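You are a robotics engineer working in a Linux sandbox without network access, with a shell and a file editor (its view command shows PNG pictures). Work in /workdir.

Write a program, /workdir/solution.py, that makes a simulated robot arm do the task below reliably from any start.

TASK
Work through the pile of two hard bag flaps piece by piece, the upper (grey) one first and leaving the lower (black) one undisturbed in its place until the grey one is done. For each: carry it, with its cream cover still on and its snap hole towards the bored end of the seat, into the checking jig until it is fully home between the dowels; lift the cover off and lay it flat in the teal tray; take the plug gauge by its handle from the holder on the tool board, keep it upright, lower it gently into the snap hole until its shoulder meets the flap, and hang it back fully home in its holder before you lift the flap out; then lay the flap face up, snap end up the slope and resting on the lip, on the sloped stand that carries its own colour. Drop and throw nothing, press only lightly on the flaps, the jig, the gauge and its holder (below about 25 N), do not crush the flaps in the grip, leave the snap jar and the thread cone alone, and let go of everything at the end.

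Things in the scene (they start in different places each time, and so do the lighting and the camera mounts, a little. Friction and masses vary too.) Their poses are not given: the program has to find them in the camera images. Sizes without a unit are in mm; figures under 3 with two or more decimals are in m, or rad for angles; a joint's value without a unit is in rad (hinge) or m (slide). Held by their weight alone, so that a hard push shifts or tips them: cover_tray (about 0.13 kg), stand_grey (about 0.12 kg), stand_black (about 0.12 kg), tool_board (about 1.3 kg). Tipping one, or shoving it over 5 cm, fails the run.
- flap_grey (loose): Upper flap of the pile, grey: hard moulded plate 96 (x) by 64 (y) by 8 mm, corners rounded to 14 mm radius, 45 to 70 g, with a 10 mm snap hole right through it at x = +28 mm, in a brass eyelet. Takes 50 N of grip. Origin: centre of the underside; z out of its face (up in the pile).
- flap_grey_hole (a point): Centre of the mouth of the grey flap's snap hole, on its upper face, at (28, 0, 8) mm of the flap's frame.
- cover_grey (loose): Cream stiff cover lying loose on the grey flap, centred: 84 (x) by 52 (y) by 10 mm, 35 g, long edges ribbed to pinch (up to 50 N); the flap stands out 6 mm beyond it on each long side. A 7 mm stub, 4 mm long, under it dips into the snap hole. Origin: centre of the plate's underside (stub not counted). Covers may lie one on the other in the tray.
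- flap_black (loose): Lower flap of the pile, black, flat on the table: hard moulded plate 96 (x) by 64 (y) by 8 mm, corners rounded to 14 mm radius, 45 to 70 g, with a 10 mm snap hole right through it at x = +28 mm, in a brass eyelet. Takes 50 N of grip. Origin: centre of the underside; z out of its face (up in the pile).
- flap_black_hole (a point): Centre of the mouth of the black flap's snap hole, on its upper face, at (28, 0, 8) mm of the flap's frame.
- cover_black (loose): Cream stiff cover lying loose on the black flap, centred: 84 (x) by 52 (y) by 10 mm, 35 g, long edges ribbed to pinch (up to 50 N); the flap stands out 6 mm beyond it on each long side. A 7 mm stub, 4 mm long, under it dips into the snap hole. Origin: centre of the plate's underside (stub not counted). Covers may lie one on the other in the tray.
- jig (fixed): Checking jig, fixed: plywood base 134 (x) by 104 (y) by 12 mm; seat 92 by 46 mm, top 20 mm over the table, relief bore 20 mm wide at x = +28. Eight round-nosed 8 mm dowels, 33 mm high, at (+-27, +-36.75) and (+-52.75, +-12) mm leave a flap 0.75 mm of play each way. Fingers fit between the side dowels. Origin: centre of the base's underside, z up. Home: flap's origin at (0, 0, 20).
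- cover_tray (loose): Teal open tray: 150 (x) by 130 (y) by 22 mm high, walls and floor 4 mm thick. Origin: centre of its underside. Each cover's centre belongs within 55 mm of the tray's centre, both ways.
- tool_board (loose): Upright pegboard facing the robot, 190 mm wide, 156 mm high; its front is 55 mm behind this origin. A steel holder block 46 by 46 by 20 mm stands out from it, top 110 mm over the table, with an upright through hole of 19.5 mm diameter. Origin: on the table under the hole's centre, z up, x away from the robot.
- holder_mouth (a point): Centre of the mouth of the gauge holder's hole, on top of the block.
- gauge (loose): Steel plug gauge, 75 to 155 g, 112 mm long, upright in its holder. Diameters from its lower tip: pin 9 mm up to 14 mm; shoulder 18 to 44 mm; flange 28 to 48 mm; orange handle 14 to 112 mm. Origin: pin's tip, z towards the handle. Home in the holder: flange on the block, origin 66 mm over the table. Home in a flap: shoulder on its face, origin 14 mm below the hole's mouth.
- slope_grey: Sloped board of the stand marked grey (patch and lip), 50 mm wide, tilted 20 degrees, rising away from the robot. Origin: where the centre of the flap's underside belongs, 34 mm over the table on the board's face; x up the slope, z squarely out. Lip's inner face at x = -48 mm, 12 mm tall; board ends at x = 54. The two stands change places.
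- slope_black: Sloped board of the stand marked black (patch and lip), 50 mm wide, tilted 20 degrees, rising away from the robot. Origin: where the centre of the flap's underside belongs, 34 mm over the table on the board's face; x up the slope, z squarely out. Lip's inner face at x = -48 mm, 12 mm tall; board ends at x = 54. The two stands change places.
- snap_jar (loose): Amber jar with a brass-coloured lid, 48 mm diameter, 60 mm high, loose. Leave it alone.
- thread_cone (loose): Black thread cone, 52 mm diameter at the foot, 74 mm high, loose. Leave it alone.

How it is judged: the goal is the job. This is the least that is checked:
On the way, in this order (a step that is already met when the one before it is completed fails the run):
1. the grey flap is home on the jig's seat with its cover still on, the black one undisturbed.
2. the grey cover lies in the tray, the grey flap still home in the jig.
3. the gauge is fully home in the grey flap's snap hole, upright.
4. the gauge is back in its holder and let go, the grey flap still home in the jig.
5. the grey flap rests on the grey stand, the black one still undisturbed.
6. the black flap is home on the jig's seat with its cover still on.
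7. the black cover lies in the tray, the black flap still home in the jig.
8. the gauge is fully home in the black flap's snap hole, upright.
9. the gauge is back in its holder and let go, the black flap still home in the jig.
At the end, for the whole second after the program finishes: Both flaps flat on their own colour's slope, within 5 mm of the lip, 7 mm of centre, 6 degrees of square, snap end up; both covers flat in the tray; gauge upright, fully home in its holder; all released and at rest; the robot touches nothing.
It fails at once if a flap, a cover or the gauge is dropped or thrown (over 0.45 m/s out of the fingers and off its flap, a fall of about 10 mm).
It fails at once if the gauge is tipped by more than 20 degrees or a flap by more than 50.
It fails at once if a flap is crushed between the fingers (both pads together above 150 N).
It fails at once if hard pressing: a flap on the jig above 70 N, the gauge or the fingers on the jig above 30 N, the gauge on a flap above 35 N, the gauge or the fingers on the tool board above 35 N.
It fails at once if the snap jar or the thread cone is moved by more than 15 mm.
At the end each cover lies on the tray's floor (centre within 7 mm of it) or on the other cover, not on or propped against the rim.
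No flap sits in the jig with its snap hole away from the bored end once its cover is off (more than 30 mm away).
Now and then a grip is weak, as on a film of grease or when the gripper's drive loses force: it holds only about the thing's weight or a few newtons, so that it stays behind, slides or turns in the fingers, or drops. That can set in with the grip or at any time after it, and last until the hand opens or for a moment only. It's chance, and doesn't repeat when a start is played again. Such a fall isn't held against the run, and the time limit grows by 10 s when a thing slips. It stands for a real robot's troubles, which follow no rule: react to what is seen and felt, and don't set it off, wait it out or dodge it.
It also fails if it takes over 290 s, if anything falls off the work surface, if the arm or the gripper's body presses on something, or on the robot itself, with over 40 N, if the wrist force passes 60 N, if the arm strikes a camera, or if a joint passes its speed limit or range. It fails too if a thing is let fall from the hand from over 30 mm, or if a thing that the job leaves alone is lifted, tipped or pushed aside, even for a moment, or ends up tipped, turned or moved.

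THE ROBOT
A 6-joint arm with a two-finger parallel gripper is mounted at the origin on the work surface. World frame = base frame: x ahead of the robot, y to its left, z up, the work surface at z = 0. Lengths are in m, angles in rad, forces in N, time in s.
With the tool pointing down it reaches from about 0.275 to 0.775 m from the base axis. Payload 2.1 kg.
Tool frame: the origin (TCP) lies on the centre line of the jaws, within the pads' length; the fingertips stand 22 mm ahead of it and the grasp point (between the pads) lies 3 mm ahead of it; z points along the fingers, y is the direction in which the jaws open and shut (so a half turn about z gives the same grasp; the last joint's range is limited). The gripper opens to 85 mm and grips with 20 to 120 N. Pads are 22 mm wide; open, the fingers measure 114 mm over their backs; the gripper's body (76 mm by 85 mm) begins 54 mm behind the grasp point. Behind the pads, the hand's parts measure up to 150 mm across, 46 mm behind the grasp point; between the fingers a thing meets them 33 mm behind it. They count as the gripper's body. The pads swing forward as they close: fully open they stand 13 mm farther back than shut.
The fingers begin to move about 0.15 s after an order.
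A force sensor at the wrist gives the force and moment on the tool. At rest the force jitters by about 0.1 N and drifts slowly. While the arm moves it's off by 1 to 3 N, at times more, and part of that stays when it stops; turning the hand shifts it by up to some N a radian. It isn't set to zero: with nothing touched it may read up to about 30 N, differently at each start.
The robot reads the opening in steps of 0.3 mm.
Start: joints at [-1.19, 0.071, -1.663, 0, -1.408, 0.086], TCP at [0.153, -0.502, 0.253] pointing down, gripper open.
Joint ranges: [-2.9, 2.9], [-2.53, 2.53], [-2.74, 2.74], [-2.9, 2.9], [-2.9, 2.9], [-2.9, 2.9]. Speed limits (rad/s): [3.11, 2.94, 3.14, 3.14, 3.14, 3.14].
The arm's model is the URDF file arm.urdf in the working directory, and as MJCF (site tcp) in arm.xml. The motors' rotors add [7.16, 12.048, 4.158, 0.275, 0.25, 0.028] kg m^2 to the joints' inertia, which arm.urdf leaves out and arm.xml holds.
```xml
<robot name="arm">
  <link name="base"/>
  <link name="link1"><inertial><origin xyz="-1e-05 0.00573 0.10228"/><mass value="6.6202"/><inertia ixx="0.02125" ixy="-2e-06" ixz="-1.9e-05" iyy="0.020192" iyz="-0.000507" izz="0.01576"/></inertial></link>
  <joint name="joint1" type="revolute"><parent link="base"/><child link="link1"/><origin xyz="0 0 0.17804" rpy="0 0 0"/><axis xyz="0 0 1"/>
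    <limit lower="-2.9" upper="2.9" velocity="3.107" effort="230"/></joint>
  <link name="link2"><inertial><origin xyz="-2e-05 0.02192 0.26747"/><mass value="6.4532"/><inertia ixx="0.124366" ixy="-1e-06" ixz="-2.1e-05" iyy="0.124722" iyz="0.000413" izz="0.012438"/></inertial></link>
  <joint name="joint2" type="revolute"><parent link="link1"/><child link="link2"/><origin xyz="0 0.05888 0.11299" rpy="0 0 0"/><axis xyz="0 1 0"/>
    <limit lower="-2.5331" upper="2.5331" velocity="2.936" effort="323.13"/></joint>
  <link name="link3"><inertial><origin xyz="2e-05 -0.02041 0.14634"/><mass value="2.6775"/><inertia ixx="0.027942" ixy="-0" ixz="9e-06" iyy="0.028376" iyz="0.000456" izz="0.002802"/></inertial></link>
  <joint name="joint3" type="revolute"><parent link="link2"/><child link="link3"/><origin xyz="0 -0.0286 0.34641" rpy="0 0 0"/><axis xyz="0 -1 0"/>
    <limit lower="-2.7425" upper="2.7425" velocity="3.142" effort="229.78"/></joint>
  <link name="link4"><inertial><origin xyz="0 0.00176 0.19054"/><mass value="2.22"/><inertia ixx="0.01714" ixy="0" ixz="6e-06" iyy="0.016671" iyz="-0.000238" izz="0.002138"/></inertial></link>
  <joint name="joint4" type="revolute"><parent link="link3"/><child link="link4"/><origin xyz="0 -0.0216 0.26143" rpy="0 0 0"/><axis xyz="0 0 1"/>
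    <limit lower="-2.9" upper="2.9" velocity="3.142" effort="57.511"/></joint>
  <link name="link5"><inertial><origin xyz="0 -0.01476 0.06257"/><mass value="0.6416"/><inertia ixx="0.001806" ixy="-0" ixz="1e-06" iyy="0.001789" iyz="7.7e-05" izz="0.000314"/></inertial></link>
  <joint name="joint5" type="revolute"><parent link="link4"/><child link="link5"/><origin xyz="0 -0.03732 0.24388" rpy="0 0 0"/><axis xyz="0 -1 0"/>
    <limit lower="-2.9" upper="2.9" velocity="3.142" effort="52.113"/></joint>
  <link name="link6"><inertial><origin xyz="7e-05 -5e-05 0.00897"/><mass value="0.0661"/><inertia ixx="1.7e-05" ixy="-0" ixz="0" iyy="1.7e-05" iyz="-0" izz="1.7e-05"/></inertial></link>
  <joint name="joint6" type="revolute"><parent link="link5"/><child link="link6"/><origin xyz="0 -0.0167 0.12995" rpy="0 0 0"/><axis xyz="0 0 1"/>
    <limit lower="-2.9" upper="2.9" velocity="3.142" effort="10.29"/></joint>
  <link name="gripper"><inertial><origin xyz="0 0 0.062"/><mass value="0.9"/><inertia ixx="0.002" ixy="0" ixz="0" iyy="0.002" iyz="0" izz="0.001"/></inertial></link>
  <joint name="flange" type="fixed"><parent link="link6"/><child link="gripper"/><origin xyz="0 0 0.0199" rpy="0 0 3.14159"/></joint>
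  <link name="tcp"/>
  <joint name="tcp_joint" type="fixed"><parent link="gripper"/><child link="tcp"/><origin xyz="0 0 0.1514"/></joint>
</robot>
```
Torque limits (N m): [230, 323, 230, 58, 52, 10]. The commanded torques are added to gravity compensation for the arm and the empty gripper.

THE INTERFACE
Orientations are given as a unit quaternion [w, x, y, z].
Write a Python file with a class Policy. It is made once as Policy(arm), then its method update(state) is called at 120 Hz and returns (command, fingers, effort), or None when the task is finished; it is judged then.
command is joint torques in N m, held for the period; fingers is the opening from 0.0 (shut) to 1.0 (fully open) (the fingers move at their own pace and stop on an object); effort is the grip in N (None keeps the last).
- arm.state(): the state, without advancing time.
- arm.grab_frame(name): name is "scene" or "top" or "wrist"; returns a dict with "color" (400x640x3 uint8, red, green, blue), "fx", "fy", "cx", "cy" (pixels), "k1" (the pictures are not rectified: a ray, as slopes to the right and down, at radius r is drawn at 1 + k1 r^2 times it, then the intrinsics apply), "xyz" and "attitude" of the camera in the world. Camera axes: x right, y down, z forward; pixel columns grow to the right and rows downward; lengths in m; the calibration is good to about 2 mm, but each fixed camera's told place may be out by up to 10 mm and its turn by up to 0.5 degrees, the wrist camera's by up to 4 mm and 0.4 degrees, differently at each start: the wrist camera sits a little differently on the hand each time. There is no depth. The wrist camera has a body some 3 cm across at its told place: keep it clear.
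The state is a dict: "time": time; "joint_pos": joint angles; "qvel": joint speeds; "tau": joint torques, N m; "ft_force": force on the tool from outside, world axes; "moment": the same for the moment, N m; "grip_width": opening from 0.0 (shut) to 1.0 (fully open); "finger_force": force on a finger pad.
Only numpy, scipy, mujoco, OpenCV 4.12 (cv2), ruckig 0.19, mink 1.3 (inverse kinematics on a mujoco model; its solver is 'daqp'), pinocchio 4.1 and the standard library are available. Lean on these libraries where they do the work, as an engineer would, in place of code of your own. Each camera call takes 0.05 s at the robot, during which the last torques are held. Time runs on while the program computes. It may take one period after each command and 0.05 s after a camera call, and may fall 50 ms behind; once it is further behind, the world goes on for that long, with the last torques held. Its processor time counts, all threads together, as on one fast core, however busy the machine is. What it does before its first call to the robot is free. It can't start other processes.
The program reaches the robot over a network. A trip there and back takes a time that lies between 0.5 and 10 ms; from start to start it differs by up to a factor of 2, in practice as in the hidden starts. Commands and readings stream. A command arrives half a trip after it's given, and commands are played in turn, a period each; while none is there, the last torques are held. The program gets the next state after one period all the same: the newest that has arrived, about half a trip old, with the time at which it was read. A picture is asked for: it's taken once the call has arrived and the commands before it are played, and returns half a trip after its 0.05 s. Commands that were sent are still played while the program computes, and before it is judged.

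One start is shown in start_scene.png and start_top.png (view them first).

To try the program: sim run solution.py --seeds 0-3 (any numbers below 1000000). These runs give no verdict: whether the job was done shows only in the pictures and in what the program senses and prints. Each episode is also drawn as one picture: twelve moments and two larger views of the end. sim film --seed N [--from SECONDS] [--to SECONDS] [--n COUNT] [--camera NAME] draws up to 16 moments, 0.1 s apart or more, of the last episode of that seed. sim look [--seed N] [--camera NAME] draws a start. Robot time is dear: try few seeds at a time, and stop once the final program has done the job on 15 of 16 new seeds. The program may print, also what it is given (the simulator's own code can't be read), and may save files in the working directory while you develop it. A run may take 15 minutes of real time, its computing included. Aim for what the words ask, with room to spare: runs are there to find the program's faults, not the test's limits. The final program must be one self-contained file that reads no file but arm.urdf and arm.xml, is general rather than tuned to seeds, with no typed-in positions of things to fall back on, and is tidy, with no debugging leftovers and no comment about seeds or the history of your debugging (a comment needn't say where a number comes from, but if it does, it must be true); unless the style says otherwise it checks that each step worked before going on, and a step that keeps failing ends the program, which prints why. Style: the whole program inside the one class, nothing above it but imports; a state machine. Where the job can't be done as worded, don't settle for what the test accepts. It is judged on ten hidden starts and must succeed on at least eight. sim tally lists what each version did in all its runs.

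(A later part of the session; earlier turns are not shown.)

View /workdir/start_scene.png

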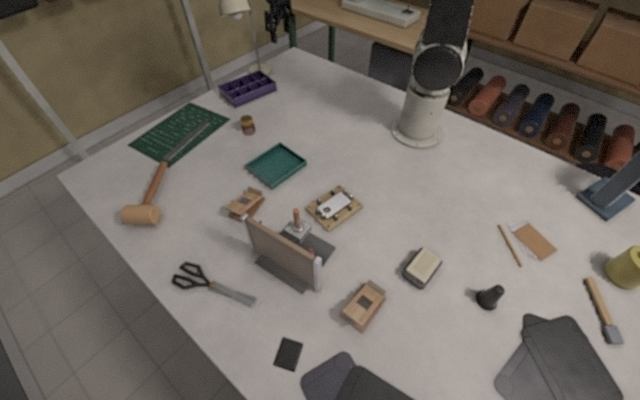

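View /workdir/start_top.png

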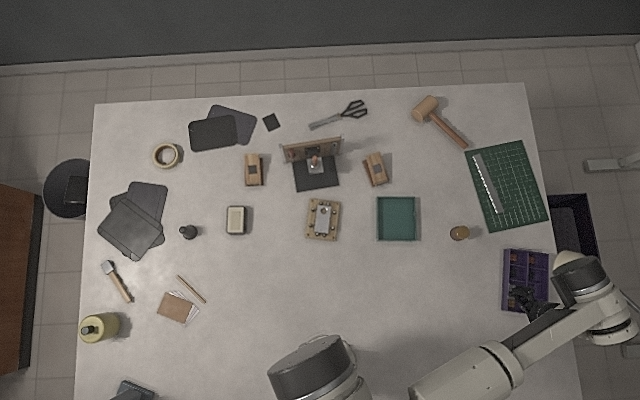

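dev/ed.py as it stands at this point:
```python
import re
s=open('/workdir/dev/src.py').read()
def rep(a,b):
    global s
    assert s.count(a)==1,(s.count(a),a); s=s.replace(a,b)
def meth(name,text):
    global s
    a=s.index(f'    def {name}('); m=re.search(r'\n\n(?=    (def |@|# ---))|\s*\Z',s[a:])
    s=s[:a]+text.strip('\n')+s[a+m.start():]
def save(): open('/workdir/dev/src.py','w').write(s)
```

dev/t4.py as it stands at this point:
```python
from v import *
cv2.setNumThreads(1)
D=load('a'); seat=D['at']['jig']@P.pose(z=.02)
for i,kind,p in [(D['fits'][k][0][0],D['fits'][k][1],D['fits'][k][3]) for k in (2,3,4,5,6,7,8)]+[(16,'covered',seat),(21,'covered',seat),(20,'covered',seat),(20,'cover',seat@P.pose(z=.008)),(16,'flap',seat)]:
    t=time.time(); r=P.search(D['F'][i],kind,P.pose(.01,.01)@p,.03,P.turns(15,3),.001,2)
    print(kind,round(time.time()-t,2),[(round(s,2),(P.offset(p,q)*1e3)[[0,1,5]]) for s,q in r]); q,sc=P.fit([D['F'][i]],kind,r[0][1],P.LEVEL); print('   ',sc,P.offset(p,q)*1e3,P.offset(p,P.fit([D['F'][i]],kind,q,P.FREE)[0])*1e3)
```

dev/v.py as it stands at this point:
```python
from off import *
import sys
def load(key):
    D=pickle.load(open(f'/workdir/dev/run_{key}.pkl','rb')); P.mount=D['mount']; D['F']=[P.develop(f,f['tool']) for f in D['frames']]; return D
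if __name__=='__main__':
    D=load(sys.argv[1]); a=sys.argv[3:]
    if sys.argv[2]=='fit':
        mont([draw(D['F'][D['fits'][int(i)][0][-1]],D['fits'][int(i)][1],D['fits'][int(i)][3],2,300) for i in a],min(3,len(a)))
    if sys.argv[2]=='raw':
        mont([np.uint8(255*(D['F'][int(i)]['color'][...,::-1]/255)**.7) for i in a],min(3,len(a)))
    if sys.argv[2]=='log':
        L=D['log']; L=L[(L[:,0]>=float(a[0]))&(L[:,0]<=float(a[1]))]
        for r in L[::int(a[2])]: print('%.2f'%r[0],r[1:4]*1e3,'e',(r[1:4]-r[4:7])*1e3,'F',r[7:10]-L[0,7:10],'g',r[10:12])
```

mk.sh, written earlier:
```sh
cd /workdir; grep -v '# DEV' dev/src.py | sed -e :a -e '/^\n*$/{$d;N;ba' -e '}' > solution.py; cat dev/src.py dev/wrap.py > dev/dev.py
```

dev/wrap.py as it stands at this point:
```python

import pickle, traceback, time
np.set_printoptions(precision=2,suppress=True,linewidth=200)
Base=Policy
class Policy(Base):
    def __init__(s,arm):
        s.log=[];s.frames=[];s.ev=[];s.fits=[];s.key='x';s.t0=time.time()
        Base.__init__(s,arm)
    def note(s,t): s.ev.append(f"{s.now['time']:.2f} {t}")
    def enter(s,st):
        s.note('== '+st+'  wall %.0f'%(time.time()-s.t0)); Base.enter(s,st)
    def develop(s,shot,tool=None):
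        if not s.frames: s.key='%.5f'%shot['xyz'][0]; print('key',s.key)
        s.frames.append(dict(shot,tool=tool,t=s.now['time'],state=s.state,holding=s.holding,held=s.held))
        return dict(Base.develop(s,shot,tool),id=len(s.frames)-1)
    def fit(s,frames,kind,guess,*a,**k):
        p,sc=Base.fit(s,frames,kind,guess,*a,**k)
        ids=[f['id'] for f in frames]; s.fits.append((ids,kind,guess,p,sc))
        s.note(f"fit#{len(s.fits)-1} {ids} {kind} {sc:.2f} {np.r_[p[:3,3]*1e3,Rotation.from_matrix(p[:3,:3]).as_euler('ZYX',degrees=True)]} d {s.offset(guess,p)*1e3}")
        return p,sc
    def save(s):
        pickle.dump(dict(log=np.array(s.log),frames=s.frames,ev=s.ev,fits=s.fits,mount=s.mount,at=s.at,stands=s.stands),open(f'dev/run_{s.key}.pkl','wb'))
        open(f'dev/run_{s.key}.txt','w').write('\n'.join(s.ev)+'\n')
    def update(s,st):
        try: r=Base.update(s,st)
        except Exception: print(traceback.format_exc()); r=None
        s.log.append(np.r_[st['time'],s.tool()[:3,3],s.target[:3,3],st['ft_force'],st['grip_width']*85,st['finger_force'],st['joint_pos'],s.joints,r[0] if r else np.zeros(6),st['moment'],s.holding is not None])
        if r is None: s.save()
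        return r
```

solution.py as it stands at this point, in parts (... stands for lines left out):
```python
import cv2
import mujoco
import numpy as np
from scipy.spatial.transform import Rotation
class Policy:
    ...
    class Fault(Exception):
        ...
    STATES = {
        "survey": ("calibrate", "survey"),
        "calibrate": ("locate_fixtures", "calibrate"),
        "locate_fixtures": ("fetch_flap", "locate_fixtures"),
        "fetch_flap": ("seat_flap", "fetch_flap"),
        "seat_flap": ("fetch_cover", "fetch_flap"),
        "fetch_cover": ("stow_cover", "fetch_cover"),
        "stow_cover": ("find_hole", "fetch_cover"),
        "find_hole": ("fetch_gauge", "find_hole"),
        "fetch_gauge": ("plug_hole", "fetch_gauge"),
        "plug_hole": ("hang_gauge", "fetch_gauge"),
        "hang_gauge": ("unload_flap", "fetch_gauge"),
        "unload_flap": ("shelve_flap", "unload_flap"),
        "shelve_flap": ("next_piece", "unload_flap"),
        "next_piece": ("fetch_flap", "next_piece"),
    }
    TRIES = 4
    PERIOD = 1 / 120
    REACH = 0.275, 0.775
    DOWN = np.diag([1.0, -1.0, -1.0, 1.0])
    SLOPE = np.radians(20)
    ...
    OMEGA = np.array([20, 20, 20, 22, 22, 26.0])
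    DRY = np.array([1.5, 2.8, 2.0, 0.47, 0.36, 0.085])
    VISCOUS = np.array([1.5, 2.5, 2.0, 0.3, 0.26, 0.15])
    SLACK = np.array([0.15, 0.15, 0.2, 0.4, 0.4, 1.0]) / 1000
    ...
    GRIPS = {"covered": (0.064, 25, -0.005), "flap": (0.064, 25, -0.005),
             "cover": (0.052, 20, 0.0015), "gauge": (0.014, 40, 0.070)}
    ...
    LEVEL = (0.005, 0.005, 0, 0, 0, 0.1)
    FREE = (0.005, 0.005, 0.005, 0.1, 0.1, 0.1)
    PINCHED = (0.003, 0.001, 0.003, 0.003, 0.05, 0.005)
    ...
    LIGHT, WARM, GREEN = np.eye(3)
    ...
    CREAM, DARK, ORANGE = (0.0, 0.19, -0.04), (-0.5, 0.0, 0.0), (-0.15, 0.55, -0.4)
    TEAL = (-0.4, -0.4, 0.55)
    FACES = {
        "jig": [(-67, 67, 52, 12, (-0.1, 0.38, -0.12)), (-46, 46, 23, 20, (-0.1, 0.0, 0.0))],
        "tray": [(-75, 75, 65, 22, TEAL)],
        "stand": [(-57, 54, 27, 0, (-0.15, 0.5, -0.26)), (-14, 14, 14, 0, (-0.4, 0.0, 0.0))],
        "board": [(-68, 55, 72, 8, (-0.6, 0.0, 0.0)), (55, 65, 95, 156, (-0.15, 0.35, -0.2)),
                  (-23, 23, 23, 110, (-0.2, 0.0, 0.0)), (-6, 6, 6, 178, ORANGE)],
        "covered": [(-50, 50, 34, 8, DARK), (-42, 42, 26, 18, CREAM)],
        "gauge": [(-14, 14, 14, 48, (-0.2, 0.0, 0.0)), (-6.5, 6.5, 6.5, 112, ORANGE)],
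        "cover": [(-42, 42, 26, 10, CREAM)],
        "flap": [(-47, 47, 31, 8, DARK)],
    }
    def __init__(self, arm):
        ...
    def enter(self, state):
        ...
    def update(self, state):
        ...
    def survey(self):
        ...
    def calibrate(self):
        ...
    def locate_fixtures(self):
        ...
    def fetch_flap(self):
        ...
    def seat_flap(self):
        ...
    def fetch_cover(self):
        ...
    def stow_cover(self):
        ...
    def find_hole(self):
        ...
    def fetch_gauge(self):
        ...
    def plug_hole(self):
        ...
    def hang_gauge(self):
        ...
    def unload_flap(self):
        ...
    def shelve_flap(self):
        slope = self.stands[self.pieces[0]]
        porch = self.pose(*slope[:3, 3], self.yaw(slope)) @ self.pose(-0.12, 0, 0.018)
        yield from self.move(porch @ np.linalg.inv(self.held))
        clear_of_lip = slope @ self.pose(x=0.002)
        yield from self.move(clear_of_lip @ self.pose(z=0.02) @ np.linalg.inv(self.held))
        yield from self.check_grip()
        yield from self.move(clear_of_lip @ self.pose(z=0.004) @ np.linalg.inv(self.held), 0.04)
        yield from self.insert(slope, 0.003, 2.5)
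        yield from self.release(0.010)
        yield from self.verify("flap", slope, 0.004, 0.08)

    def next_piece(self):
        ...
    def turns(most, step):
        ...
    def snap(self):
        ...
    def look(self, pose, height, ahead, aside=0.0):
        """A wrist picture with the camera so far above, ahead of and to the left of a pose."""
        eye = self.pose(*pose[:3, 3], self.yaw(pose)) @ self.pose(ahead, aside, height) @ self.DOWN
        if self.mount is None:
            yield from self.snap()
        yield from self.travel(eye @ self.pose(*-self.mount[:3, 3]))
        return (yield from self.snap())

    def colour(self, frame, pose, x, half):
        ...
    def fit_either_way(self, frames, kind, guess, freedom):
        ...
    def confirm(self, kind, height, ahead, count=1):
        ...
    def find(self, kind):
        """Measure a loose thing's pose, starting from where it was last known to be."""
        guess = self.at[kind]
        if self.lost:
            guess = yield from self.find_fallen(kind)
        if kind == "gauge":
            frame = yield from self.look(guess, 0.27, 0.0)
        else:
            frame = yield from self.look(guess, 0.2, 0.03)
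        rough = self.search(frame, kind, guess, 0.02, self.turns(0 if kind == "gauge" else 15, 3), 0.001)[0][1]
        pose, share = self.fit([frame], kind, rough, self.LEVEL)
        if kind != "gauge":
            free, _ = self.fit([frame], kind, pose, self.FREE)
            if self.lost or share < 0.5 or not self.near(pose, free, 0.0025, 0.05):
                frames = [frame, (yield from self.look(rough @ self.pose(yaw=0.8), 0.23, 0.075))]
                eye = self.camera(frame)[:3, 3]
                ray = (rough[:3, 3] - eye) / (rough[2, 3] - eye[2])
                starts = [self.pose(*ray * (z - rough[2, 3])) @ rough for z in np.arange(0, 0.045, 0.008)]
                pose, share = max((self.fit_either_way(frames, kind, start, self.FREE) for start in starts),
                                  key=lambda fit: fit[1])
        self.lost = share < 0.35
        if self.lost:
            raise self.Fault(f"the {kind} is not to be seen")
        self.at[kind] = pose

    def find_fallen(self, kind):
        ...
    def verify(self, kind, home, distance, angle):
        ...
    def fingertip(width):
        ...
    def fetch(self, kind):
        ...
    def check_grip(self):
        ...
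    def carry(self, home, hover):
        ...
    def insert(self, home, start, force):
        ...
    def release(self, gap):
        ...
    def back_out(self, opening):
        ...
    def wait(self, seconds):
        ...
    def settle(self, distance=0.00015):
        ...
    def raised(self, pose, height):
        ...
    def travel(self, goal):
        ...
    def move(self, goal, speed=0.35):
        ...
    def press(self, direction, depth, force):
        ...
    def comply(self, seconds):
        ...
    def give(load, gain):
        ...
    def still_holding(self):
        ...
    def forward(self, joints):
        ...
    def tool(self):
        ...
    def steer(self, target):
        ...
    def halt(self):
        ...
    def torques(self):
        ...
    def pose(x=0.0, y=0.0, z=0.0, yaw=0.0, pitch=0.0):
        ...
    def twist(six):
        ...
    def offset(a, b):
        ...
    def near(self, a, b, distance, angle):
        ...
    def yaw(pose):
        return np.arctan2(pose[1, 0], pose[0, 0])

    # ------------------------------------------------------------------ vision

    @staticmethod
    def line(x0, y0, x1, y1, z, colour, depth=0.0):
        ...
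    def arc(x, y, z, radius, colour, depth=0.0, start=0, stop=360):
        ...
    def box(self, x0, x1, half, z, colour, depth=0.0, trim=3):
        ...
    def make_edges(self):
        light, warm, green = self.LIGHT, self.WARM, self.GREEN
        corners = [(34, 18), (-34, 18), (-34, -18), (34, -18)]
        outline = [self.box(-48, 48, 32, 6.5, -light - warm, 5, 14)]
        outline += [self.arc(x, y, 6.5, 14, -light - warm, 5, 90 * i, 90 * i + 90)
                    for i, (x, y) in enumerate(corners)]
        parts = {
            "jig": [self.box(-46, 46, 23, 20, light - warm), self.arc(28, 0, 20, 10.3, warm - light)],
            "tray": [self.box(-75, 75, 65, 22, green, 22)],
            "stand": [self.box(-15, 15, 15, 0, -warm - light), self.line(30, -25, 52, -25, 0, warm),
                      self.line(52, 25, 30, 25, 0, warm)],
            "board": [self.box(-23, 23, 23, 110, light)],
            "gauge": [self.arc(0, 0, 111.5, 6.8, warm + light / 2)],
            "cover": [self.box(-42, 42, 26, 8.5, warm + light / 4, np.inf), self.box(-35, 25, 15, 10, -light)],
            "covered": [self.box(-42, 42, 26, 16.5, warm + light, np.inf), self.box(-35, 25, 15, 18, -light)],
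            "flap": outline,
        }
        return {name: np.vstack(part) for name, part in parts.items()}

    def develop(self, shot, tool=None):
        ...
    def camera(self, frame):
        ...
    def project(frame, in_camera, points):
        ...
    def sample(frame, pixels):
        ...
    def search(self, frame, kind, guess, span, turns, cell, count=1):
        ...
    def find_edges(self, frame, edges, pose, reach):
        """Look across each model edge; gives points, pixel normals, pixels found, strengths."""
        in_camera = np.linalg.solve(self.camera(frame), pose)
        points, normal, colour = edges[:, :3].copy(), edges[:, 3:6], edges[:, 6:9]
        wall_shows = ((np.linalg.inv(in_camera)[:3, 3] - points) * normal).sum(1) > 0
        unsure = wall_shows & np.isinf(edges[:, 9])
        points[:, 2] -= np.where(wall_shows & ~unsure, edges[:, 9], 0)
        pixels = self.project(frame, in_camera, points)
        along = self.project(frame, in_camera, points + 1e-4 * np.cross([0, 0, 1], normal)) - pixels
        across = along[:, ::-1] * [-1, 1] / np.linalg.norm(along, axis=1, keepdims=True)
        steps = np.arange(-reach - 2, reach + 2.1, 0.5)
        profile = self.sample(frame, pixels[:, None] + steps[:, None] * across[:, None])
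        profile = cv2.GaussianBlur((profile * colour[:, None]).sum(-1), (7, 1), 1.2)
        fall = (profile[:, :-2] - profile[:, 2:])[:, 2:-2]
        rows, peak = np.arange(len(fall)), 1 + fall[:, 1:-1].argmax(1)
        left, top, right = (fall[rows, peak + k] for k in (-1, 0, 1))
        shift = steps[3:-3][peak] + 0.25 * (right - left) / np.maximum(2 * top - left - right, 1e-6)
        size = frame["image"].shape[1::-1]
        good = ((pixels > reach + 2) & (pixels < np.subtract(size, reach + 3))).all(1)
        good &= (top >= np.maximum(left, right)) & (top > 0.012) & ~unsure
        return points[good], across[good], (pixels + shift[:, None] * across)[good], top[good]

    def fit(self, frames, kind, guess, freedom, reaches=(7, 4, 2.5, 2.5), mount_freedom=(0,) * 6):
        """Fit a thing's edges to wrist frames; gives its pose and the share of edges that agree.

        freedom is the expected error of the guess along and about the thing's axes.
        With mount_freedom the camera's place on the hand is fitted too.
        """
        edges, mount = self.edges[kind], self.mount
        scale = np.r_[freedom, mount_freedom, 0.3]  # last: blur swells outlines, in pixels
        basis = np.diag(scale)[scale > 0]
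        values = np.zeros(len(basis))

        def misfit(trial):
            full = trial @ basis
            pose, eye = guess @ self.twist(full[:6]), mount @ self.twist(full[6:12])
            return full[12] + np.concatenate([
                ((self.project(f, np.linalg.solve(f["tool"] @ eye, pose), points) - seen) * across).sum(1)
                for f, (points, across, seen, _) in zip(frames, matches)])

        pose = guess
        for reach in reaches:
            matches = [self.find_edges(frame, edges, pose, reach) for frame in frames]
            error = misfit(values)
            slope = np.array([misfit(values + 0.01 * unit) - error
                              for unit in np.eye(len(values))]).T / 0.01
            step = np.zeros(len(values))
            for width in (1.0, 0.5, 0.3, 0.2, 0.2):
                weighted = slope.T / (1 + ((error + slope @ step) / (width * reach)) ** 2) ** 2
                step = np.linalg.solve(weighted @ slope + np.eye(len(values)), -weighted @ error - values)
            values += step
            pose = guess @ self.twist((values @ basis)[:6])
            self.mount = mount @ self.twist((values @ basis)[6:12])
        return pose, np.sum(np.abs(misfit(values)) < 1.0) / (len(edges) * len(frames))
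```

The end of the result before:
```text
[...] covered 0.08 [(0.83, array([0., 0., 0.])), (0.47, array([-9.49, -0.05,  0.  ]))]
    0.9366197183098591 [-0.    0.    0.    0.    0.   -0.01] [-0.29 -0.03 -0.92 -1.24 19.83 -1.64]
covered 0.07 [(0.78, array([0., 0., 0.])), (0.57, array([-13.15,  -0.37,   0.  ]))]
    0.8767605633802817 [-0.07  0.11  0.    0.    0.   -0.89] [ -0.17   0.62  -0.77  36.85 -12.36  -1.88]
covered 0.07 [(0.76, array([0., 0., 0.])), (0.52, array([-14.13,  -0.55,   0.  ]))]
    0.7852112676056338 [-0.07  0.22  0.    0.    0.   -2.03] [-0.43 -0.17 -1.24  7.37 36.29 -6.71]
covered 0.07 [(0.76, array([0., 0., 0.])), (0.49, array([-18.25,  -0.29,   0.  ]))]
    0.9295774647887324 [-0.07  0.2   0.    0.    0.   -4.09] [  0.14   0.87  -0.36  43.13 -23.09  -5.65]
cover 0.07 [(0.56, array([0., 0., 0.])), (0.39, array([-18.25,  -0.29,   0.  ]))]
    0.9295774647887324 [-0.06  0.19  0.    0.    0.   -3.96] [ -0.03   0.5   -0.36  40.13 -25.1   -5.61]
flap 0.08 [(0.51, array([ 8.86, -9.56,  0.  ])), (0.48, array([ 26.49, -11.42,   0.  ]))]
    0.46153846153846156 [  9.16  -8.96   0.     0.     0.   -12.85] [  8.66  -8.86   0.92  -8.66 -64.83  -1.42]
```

```bash
cd /workdir/dev; python3 - <<'E'
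from ed import *
rep("freedom is the expected error of the guess along and about the thing's axes.","freedom is the expected error of the guess along and about the thing's levelled axes.")
rep("""        values = np.zeros(len(basis))
""","""        values = np.zeros(len(basis))
        level = self.levelled(guess)
        tilt = np.linalg.solve(level, guess)
""")
rep("guess @ self.twist(full[:6]),","level @ self.twist(full[:6]) @ tilt,")
rep("guess @ self.twist((values @ basis)[:6])","level @ self.twist((values @ basis)[:6]) @ tilt")
rep("""        return np.arctan2(pose[1, 0], pose[0, 0])
""","""        return np.arctan2(pose[1, 0], pose[0, 0])

    def levelled(self, pose):
        return self.pose(*pose[:3, 3], self.yaw(pose))
""")
rep("eye = self.pose(*pose[:3, 3], self.yaw(pose)) @","eye = self.levelled(pose) @")
rep("self.pose(*slope[:3, 3], self.yaw(slope))","self.levelled(slope)")
rep("0.0025, 0.05):","0.0025, 0.09):")
rep("share < 0.35","share < 0.5")
rep("""self.line(30, -25, 52, -25, 0, warm),
                      self.line(52, 25, 30, 25, 0, warm)]""","""self.line(54, -22, 54, 22, 0, warm, 6),
                      self.line(30, -25, 52, -25, 0, warm), self.line(52, 25, 30, 25, 0, warm),
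                      self.line(-53, -25, -49, -25, 12, warm), self.line(-49, 25, -53, 25, 12, warm)]""")
save()
s=open('wrap.py').read()
s=s.replace("        s.note(f\"fit#","        if not s.quiet: s.note(f\"fit#").replace("s.t0=time.time()","s.t0=time.time();s.quiet=False").replace("    def save(s):","""    def fit_either_way(s,*a):
        s.quiet=True; p,sc=Base.fit_either_way(s,*a); s.quiet=False
        s.note(f"   either#{len(s.fits)-2} {sc:.2f} {np.r_[p[:3,3]*1e3,Rotation.from_matrix(p[:3,:3]).as_euler('ZYX',degrees=True)]}")
        return p,sc
    def save(s):""").replace("        if r is None: s.save()","        if sum(s.failures.values())>=STOP and not s.holding: r=None\n        if r is None: s.save()").replace("Base=Policy","Base=Policy; STOP=2")
open('wrap.py','w').write(s)
E
python3 t4.py | grep -A1 stand
sh mk.sh; cd ..; time sim run dev/dev.py --seeds 1; tail -n +14 dev/run_*.txt
```

```text
stand 0.08 [(0.67, array([ 1.88,  0.05, 49.2 ])), (0.37, array([ 1.5 , 14.05, -0.  ]))]
    0.7902097902097902 [ 0.1   0.06 -0.04  6.89  0.19 18.94] [  1.37   0.08   3.04  35.43 -42.53   9.98]
stand 0.08 [(0.72, array([1.9 , 0.95, 0.  ])), (0.36, array([  1.65, -13.04,   0.  ]))]
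    0.8951048951048951 [ 0.09  0.01 -0.03 -0.33 -0.01 -0.9 ] [  0.39   0.1    0.79 -15.88   8.17  -0.19]
seed 1: ran (38.35 s, 0.72 s of it while the program computed)
  peaks (forces smoothed over 0.04 s; joint_speed as a share of its limit): {'wrist_N': 8.22, 'joint_speed': 0.75}
  printed:
    key 0.24586
    36.6 s, grey flap, find_hole: the flap does not lie where it belongs
    37.0 s, grey flap, find_hole: the flap does not lie where it belongs
seed 1 drawn, picture: /workdir/pics/film_30_1.png
1 run
20.40 fit#10 [14] covered 0.57 [465.43 276.9   42.6   17.96   0.93  -0.01] d [-0.4  -0.01  0.61 -0.14 16.1  -0.85]
20.40 == seat_flap  wall 88
22.12 fit#11 [15] covered 0.53 [479.71 -11.92  42.61 -10.3    0.21   0.  ] d [ 0.09 -0.13  0.62 -0.02  3.71  1.42]
24.11 left [-0.02  0.04  0.07  0.01  0.03 -0.46]
25.69 fit#12 [16] covered 0.87 [479.53 -11.75  20.07 -10.36   0.     0.  ] d [-0.12  0.09 -0.   -0.    0.    0.68]
25.69 fit#13 [16] covered 0.88 [479.55 -11.37  19.51 -10.51  -1.01   1.69] d [ -0.04   0.38  -0.56  29.51 -17.73  -2.31]
25.69 == fetch_cover  wall 107
26.18 fit#14 [17] cover 0.88 [479.59 -11.76  28.07 -10.47   0.     0.  ] d [ 0.07  0.    0.    0.   -0.   -2.01]
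26.18 fit#15 [17] cover 0.92 [479.44 -11.6   27.26 -10.54  -0.13   1.38] d [-0.18  0.13 -0.82 24.08 -2.29 -1.08]
28.73 fit#16 [18] cover 0.54 [479.72 -11.95  50.41 -10.39  -0.39  -0.01] d [ 0.28 -0.13  0.35 -0.07 -7.07  1.5 ]
28.73 == stow_cover  wall 123
30.49 fit#17 [19] cover 0.64 [ 492.5  -261.41   45.19  -81.07   -2.94    0.01] d [ 1.1  -0.16  0.8   0.67  5.42  4.63]
32.58 left [-0.06  0.04  0.07 -0.02  0.14  0.61]
34.13 fit#18 [20] cover 0.65 [ 494.5  -261.89    6.47  -81.2    -3.26   -0.  ] d [-0.57  0.69  0.03  0.12 -0.    2.16]
34.13 fit#19 [20] cover 0.71 [ 494.31 -261.76    2.84  -82.08    3.63    4.21] d [ -0.36  -0.16  -3.61  73.47 119.6  -19.8 ]
35.11    either#20 0.69 [ 494.93 -263.12    8.31  -81.47   -2.17    4.2 ]
35.11    either#22 0.69 [ 494.94 -263.14    8.36  -81.47   -2.18    4.18]
35.11    either#24 0.69 [ 494.94 -263.15    8.41  -81.47   -2.21    4.18]
35.11    either#26 0.69 [ 494.95 -263.17    8.48  -81.47   -2.22    4.2 ]
35.11    either#28 0.69 [ 494.96 -263.17    8.53  -81.47   -2.22    4.18]
35.11    either#30 0.71 [ 494.85 -263.1     8.42  -81.64   -1.72    3.7 ]
35.11 == find_hole  wall 149
36.58 fit#32 [22] flap 0.61 [474.76 -14.88  20.   -10.21   0.     0.  ] d [0.12 0.04 0.   0.   0.   2.85]
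36.58 fit#33 [22] flap 0.65 [474.76 -15.04  21.16 -10.4   -1.16  -2.24] d [  0.02  -0.16   1.16 -39.17 -20.15  -3.82]
36.58 == find_hole  wall 155
37.04 fit#34 [23] flap 0.65 [474.8  -14.81  20.   -10.28   0.     0.  ] d [ 1.01  0.26  0.    0.    0.   -1.23]
37.04 fit#35 [23] flap 0.65 [474.71 -14.68  20.8  -10.23  -0.31   4.73] d [-0.12  0.11  0.8  82.53 -5.4   1.13]
37.04 == find_hole  wall 157

real	2m48.595s
user	0m0.064s
sys	0m0.024s
```

```bash
cd /workdir/dev; cp run_0.24586.pkl run_a.pkl; python3 - <<'E'
from v import *
D=load('a'); ims=[]
for i,k,sz in ((17,2,300),(18,3,200),(20,3,200),(4,4,150)):
    F=D['fits'][i]; ims.append(draw(D['F'][F[0][-1]],F[1],F[3],k,sz))
seat=D['at']['jig']@P.pose(z=.02)
ims.append(draw(D['F'][22],'flap',seat,3,200)); ims.append(flat(D['F'][22],seat@P.pose(x=.028),.008,.03,.0001))
mont(ims,3)
E
python3 v.py a log 31.3 33.4 8
```

View /workdir/pics/m.png

```text
31.30 [ 492.66 -261.04   34.16] e [-0.    0.1   0.32] F [0. 0. 0.] g [51.04 21.07]
31.37 [ 492.65 -261.11   32.71] e [-0.03  0.1   0.22] F [-0.47  0.26  1.29] g [51.04 21.65]
31.43 [ 492.58 -261.12   32.  ] e [-0.1   0.13  0.14] F [-0.54  0.03  1.29] g [51.04 21.58]
31.50 [ 492.63 -261.13   31.85] e [-0.05  0.13  0.13] F [-0.76 -0.02  1.51] g [51.04 21.72]
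31.57 [ 492.65 -261.15   31.84] e [-0.03  0.11  0.12] F [-0.58  0.03  1.13] g [51.04 21.58]
31.63 [ 492.7  -261.16   31.85] e [0.02 0.09 0.13] F [-0.58  0.2   1.3 ] g [51.04 21.59]
31.70 [ 492.71 -261.17   31.83] e [0.03 0.09 0.11] F [-0.76  0.07  1.27] g [51.04 21.6 ]
31.77 [ 492.72 -261.18   31.62] e [0.03 0.1  0.2 ] F [-0.47 -0.03  0.96] g [51.04 21.58]
31.83 [ 492.72 -261.22   31.11] e [0.03 0.08 0.14] F [-0.7   0.29  1.21] g [51.04 21.6 ]
31.90 [ 492.73 -261.22   30.63] e [0.03 0.1  0.13] F [-0.68  0.09  0.87] g [51.04 21.61]
31.97 [ 492.74 -261.21   30.17] e [0.04 0.14 0.14] F [-0.61  0.48  0.93] g [51.04 21.58]
32.03 [ 492.74 -261.26   29.72] e [0.04 0.12 0.15] F [-0.56  0.07  1.06] g [51.04 21.59]
32.10 [ 492.73 -261.29   29.24] e [0.02 0.11 0.14] F [-0.5   0.2   0.18] g [51.04 21.29]
32.17 [ 492.74 -261.31   28.75] e [0.02 0.13 0.12] F [-0.52  0.25  0.57] g [51.04 21.32]
32.23 [ 492.74 -261.32   28.27] e [0.02 0.14 0.1 ] F [-0.53 -0.09  0.49] g [51.04 21.29]
32.30 [ 492.75 -261.34   27.81] e [0.03 0.15 0.11] F [-0.5   0.01  0.53] g [51.04 21.32]
32.37 [ 492.73 -261.41   27.36] e [0.01 0.1  0.12] F [-0.33  0.37  0.21] g [51.04 21.21]
32.43 [ 492.76 -261.44   26.92] e [0.03 0.1  0.15] F [-0.62  0.55  0.87] g [51.04 21.32]
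32.50 [ 492.75 -261.45   26.74] e [0.02 0.08 0.02] F [-0.57  1.33  5.44] g [51.04 21.85]
32.57 [ 492.75 -261.48   26.79] e [0.02 0.04 0.03] F [-0.8   0.66  3.03] g [51.04 21.66]
32.63 [ 492.76 -261.47   26.79] e [0.03 0.05 0.02] F [-0.85  0.6   3.05] g [51.04 21.66]
32.70 [ 492.75 -261.46   26.79] e [0.03 0.05 0.02] F [-0.89  0.68  3.13] g [51.04 21.66]
32.77 [ 492.72 -261.45   26.76] e [-0.01  0.06 -0.02] F [-1.34  0.27  0.79] g [54.65  0.1 ]
32.83 [ 492.75 -261.46   26.78] e [ 0.02  0.05 -0.01] F [-0.31  0.29  0.63] g [55.94  0.  ]
32.90 [ 492.73 -261.46   26.77] e [ 0.    0.05 -0.01] F [-0.28  0.33  0.55] g [55.94  0.  ]
32.97 [ 492.73 -261.46   26.76] e [ 0.01  0.05 -0.02] F [-0.32  0.16  0.77] g [55.94  0.  ]
33.03 [ 492.79 -261.48   26.98] e [ 0.07 -0.01 -0.58] F [-0.4   0.22 -0.07] g [55.94  0.  ]
33.10 [ 492.83 -261.5    30.02] e [ 0.14 -0.26 -1.55] F [-0.48 -0.07 -0.82] g [55.94  0.  ]
33.17 [ 492.6  -261.22   36.93] e [-0.02 -0.39 -1.84] F [-0.65  0.78  0.12] g [55.94  0.  ]
33.23 [ 492.44 -260.84   45.59] e [-0.11 -0.48 -1.38] F [-0.22 -0.24  1.5 ] g [55.94  0.  ]
33.30 [ 492.41 -260.39   52.83] e [-0.09 -0.38 -0.61] F [0.37 0.07 1.72] g [55.94  0.  ]
33.37 [ 492.43 -260.05   56.45] e [-0.04 -0.22  0.04] F [-0.21  0.11  1.03] g [55.94  0.  ]
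```

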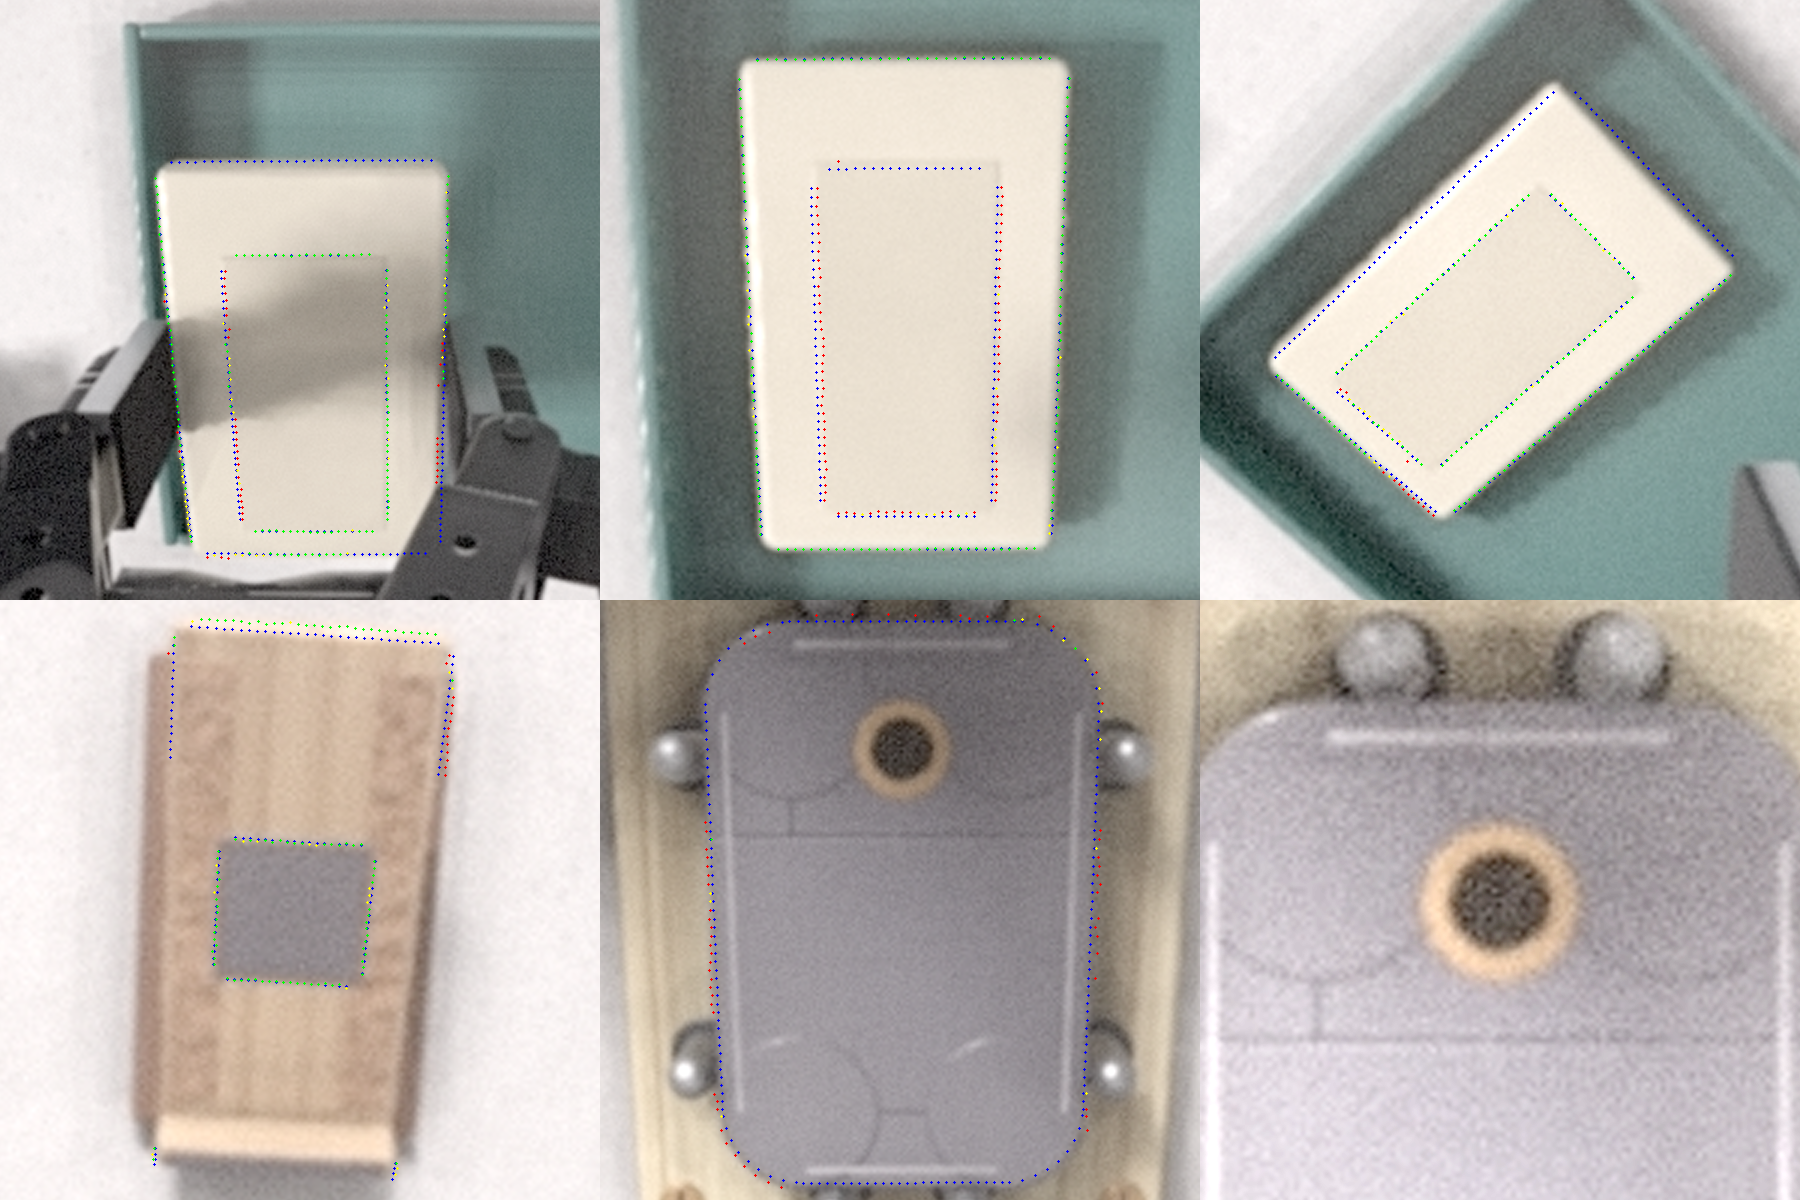

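```bash
cd /workdir/dev; python3 - <<'E'
from ed import *
rep("""        profile = cv2.GaussianBlur((profile * colour[:, None]).sum(-1), (7, 1), 1.2)
""","""        light = cv2.GaussianBlur(profile[..., 0], (7, 1), 1.2) + 0.01
        profile = cv2.GaussianBlur((profile * colour[:, None]).sum(-1), (7, 1), 1.2)
""")
rep("""        size = frame["image"].shape[1::-1]
""","""        inside, outside = light[rows, peak - 1], light[rows, peak + 7]
        contrast = (inside - outside) / (inside + outside)
        size = frame["image"].shape[1::-1]
""")
rep("[good], top[good]","[good], contrast[good]"); rep("pixels found, strengths","pixels found, contrasts")
rep("mount_freedom, 0.3]  # last: blur swells outlines, in pixels","mount_freedom, 1.0]  # last: pixels by which blur swells the brighter side")
rep("return full[12] + np.concatenate([","return np.concatenate([")
rep("""                for f, (points, across, seen, _) in""","""                + full[12] * contrast for f, (points, across, seen, contrast) in""")
rep("""            "flap": outline,
""","""            "flap": eyelet + stitches,
""")
a=s.index("        corners = [(34, 18)"); b=s.index("        parts = {")
rep(s[a:b],"""        eyelet = [self.arc(28, 0, 8, 8, light + 2 * warm), self.arc(28, 0, 8, 5, -light)] * 2
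        stitches = [self.box(-44.5 - side * 0.7, 44.5 + side * 0.7, 28.5 + side * 0.7, 8, side * light, trim=12)
                    for side in (1, -1)]
""")
rep("10.3, warm - light","10.1, warm - light")
save()
E
cat > t5.py <<'E'
from v import *
D=load('a'); seat=D['at']['jig']@P.pose(z=.02)
m0=P.mount; J=[D['F'][i] for i in D['fits'][2][0]]
p,sc=P.fit(J,'jig',D['at']['jig'],P.LEVEL,(4,2.5,2.5),(.004,)*3+(.007,)*3); print(sh(p),sc,P.offset(m0,P.mount)*1e3,P.dbg[2],np.median(np.abs(P.dbg[1])))
for i,kind,g in ((12,'covered',D['fits'][7][3]),(13,'covered',D['fits'][8][3]),(16,'covered',seat),(17,'cover',seat@P.pose(z=.008)),(20,'cover',D['fits'][18][3]),(14,'covered',D['fits'][10][2]),(15,'covered',D['fits'][11][2]),(18,'cover',D['fits'][16][2]),(19,'cover',D['fits'][17][2]),(22,'flap',seat),(23,'flap',seat)):
    f=D['F'][i]; p,sc=P.fit([f],kind,g,P.LEVEL); pts,ac,seen,c=P.dbg[0][0]; r=P.dbg[1]
    mm=np.linalg.norm(P.camera(f)[:3,3]-p[:3,3])/383*1e3
    o=[]
    for ax in (0,1):
        v,n=np.unique((pts[:,ax]*1e3).round(2),return_counts=True)
        o+=[f"{'xy'[ax]}{a}:{-np.median(r[(pts[:,ax]*1e3).round(2)==a])*mm:.2f}" for a in v[n>8]]
    print(i,kind,round(sc,2),(P.offset(g,p)*1e3)[[0,1,5]],round(P.dbg[2],2),*o,P.offset(g,P.fit([f],kind,g,P.FREE)[0])*1e3)
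print([(round(s,2),P.offset(seat,q)*1e3) for s,q in P.search(D['F'][22],'flap',seat,.03,P.turns(15,3),.001,2)])
E
python3 t5.py
```

```text
[479.67 -11.91   0.   -10.42   0.     0.  ] 0.9095238095238095 [-0.03 -0.    0.2   0.05  0.07  0.37] 0.8096052328343584 0.2401738716449648
12 covered 0.95 [-0.02  0.02 -0.39] -0.12 x-42.0:0.17 x-35.0:-0.20 x25.0:0.24 x42.0:-0.03 y-26.0:-0.07 y-15.0:0.27 y15.0:0.23 y26.0:-0.08 [-0.2   0.16  0.06  9.64 17.16 -1.18]
13 covered 0.95 [-0.02  0.01 -0.37] -0.27 x-42.0:0.12 x-35.0:-0.24 x25.0:0.16 x42.0:-0.01 y-26.0:-0.05 y-15.0:0.13 y15.0:0.29 y26.0:-0.18 [ -0.22  -0.16  -0.38 -11.    17.16   0.4 ]
16 covered 0.87 [-0.23  0.14 -0.92] -0.43 x-42.0:-0.02 x-35.0:-0.47 x25.0:0.65 x42.0:-0.24 y-26.0:-0.07 y-15.0:0.41 y15.0:-0.04 y26.0:0.08 [ -0.1    0.44   0.24  22.7  -20.92  -2.51]
17 cover 0.89 [-0.12  0.14 -2.25] -0.18 x-42.0:0.03 x-35.0:-0.22 x25.0:0.30 x42.0:-0.32 y-26.0:-0.01 y-15.0:0.45 y15.0:0.02 y26.0:0.05 [-0.18  0.26 -0.27 20.12 -5.31 -3.15]
20 cover 0.65 [-0.02  0.01 -0.58] -0.04 x-42.0:-0.06 x-35.0:-0.66 x42.0:-0.08 y-26.0:-0.01 y-15.0:0.69 y15.0:-1.02 y26.0:0.09 [ -0.39  -0.16  -3.28  67.17 104.67 -16.04]
14 covered 0.52 [-0.12 -0.01 -0.66] -0.14 x25.0:0.00 y-26.0:0.06 y-15.0:0.04 y15.0:0.38 y26.0:-0.01 [  0.19  -0.68   1.53 -39.25  12.36   3.47]
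15 covered 0.52 [ 0.04 -0.07  2.22] 0.66 x25.0:-0.01 y-26.0:-0.03 y-15.0:0.14 y15.0:0.25 y26.0:0.03 [ 0.12 -0.16  0.85 -1.81  8.86  1.45]
18 cover 0.53 [ 0.14 -0.12  3.25] 0.35 x-42.0:-0.10 x-35.0:-0.04 x25.0:-0.01 y-26.0:-0.13 y-15.0:0.08 y15.0:0.31 y26.0:0.04 [ 0.49 -0.17  0.6  -3.02 -9.04  2.1 ]
19 cover 0.6 [ 0.46 -0.21  7.44] 0.95 x-42.0:0.18 x-35.0:0.02 x25.0:0.55 y-26.0:-0.19 y-15.0:0.02 y15.0:-0.15 y26.0:0.07 [ 0.51 -0.04 -0.35 21.6  19.03  6.25]
22 flap 0.98 [-0.25  0.16 -0.57] 0.1 x-45.2:0.27 x-43.8:-0.01 x43.8:-0.06 x45.2:0.06 y-29.2:0.09 y-27.8:0.04 y27.8:0.08 y29.2:0.07 [-0.23  0.19  0.28  7.32  5.09 -0.31]
23 flap 1.0 [-0.24  0.17  0.11] 0.18 x-45.2:0.09 x-43.8:-0.08 x43.8:0.03 x45.2:-0.08 y-29.2:0.07 y-27.8:0.03 y27.8:0.04 y29.2:0.05 [-0.23  0.22  0.15 12.32  1.2   0.45]
[(0.69, array([0., 0., 0., 0., 0., 0.])), (0.35, array([   0.71,    7.25,    0.  ,    0.  ,    0.  , -261.8 ]))]
```

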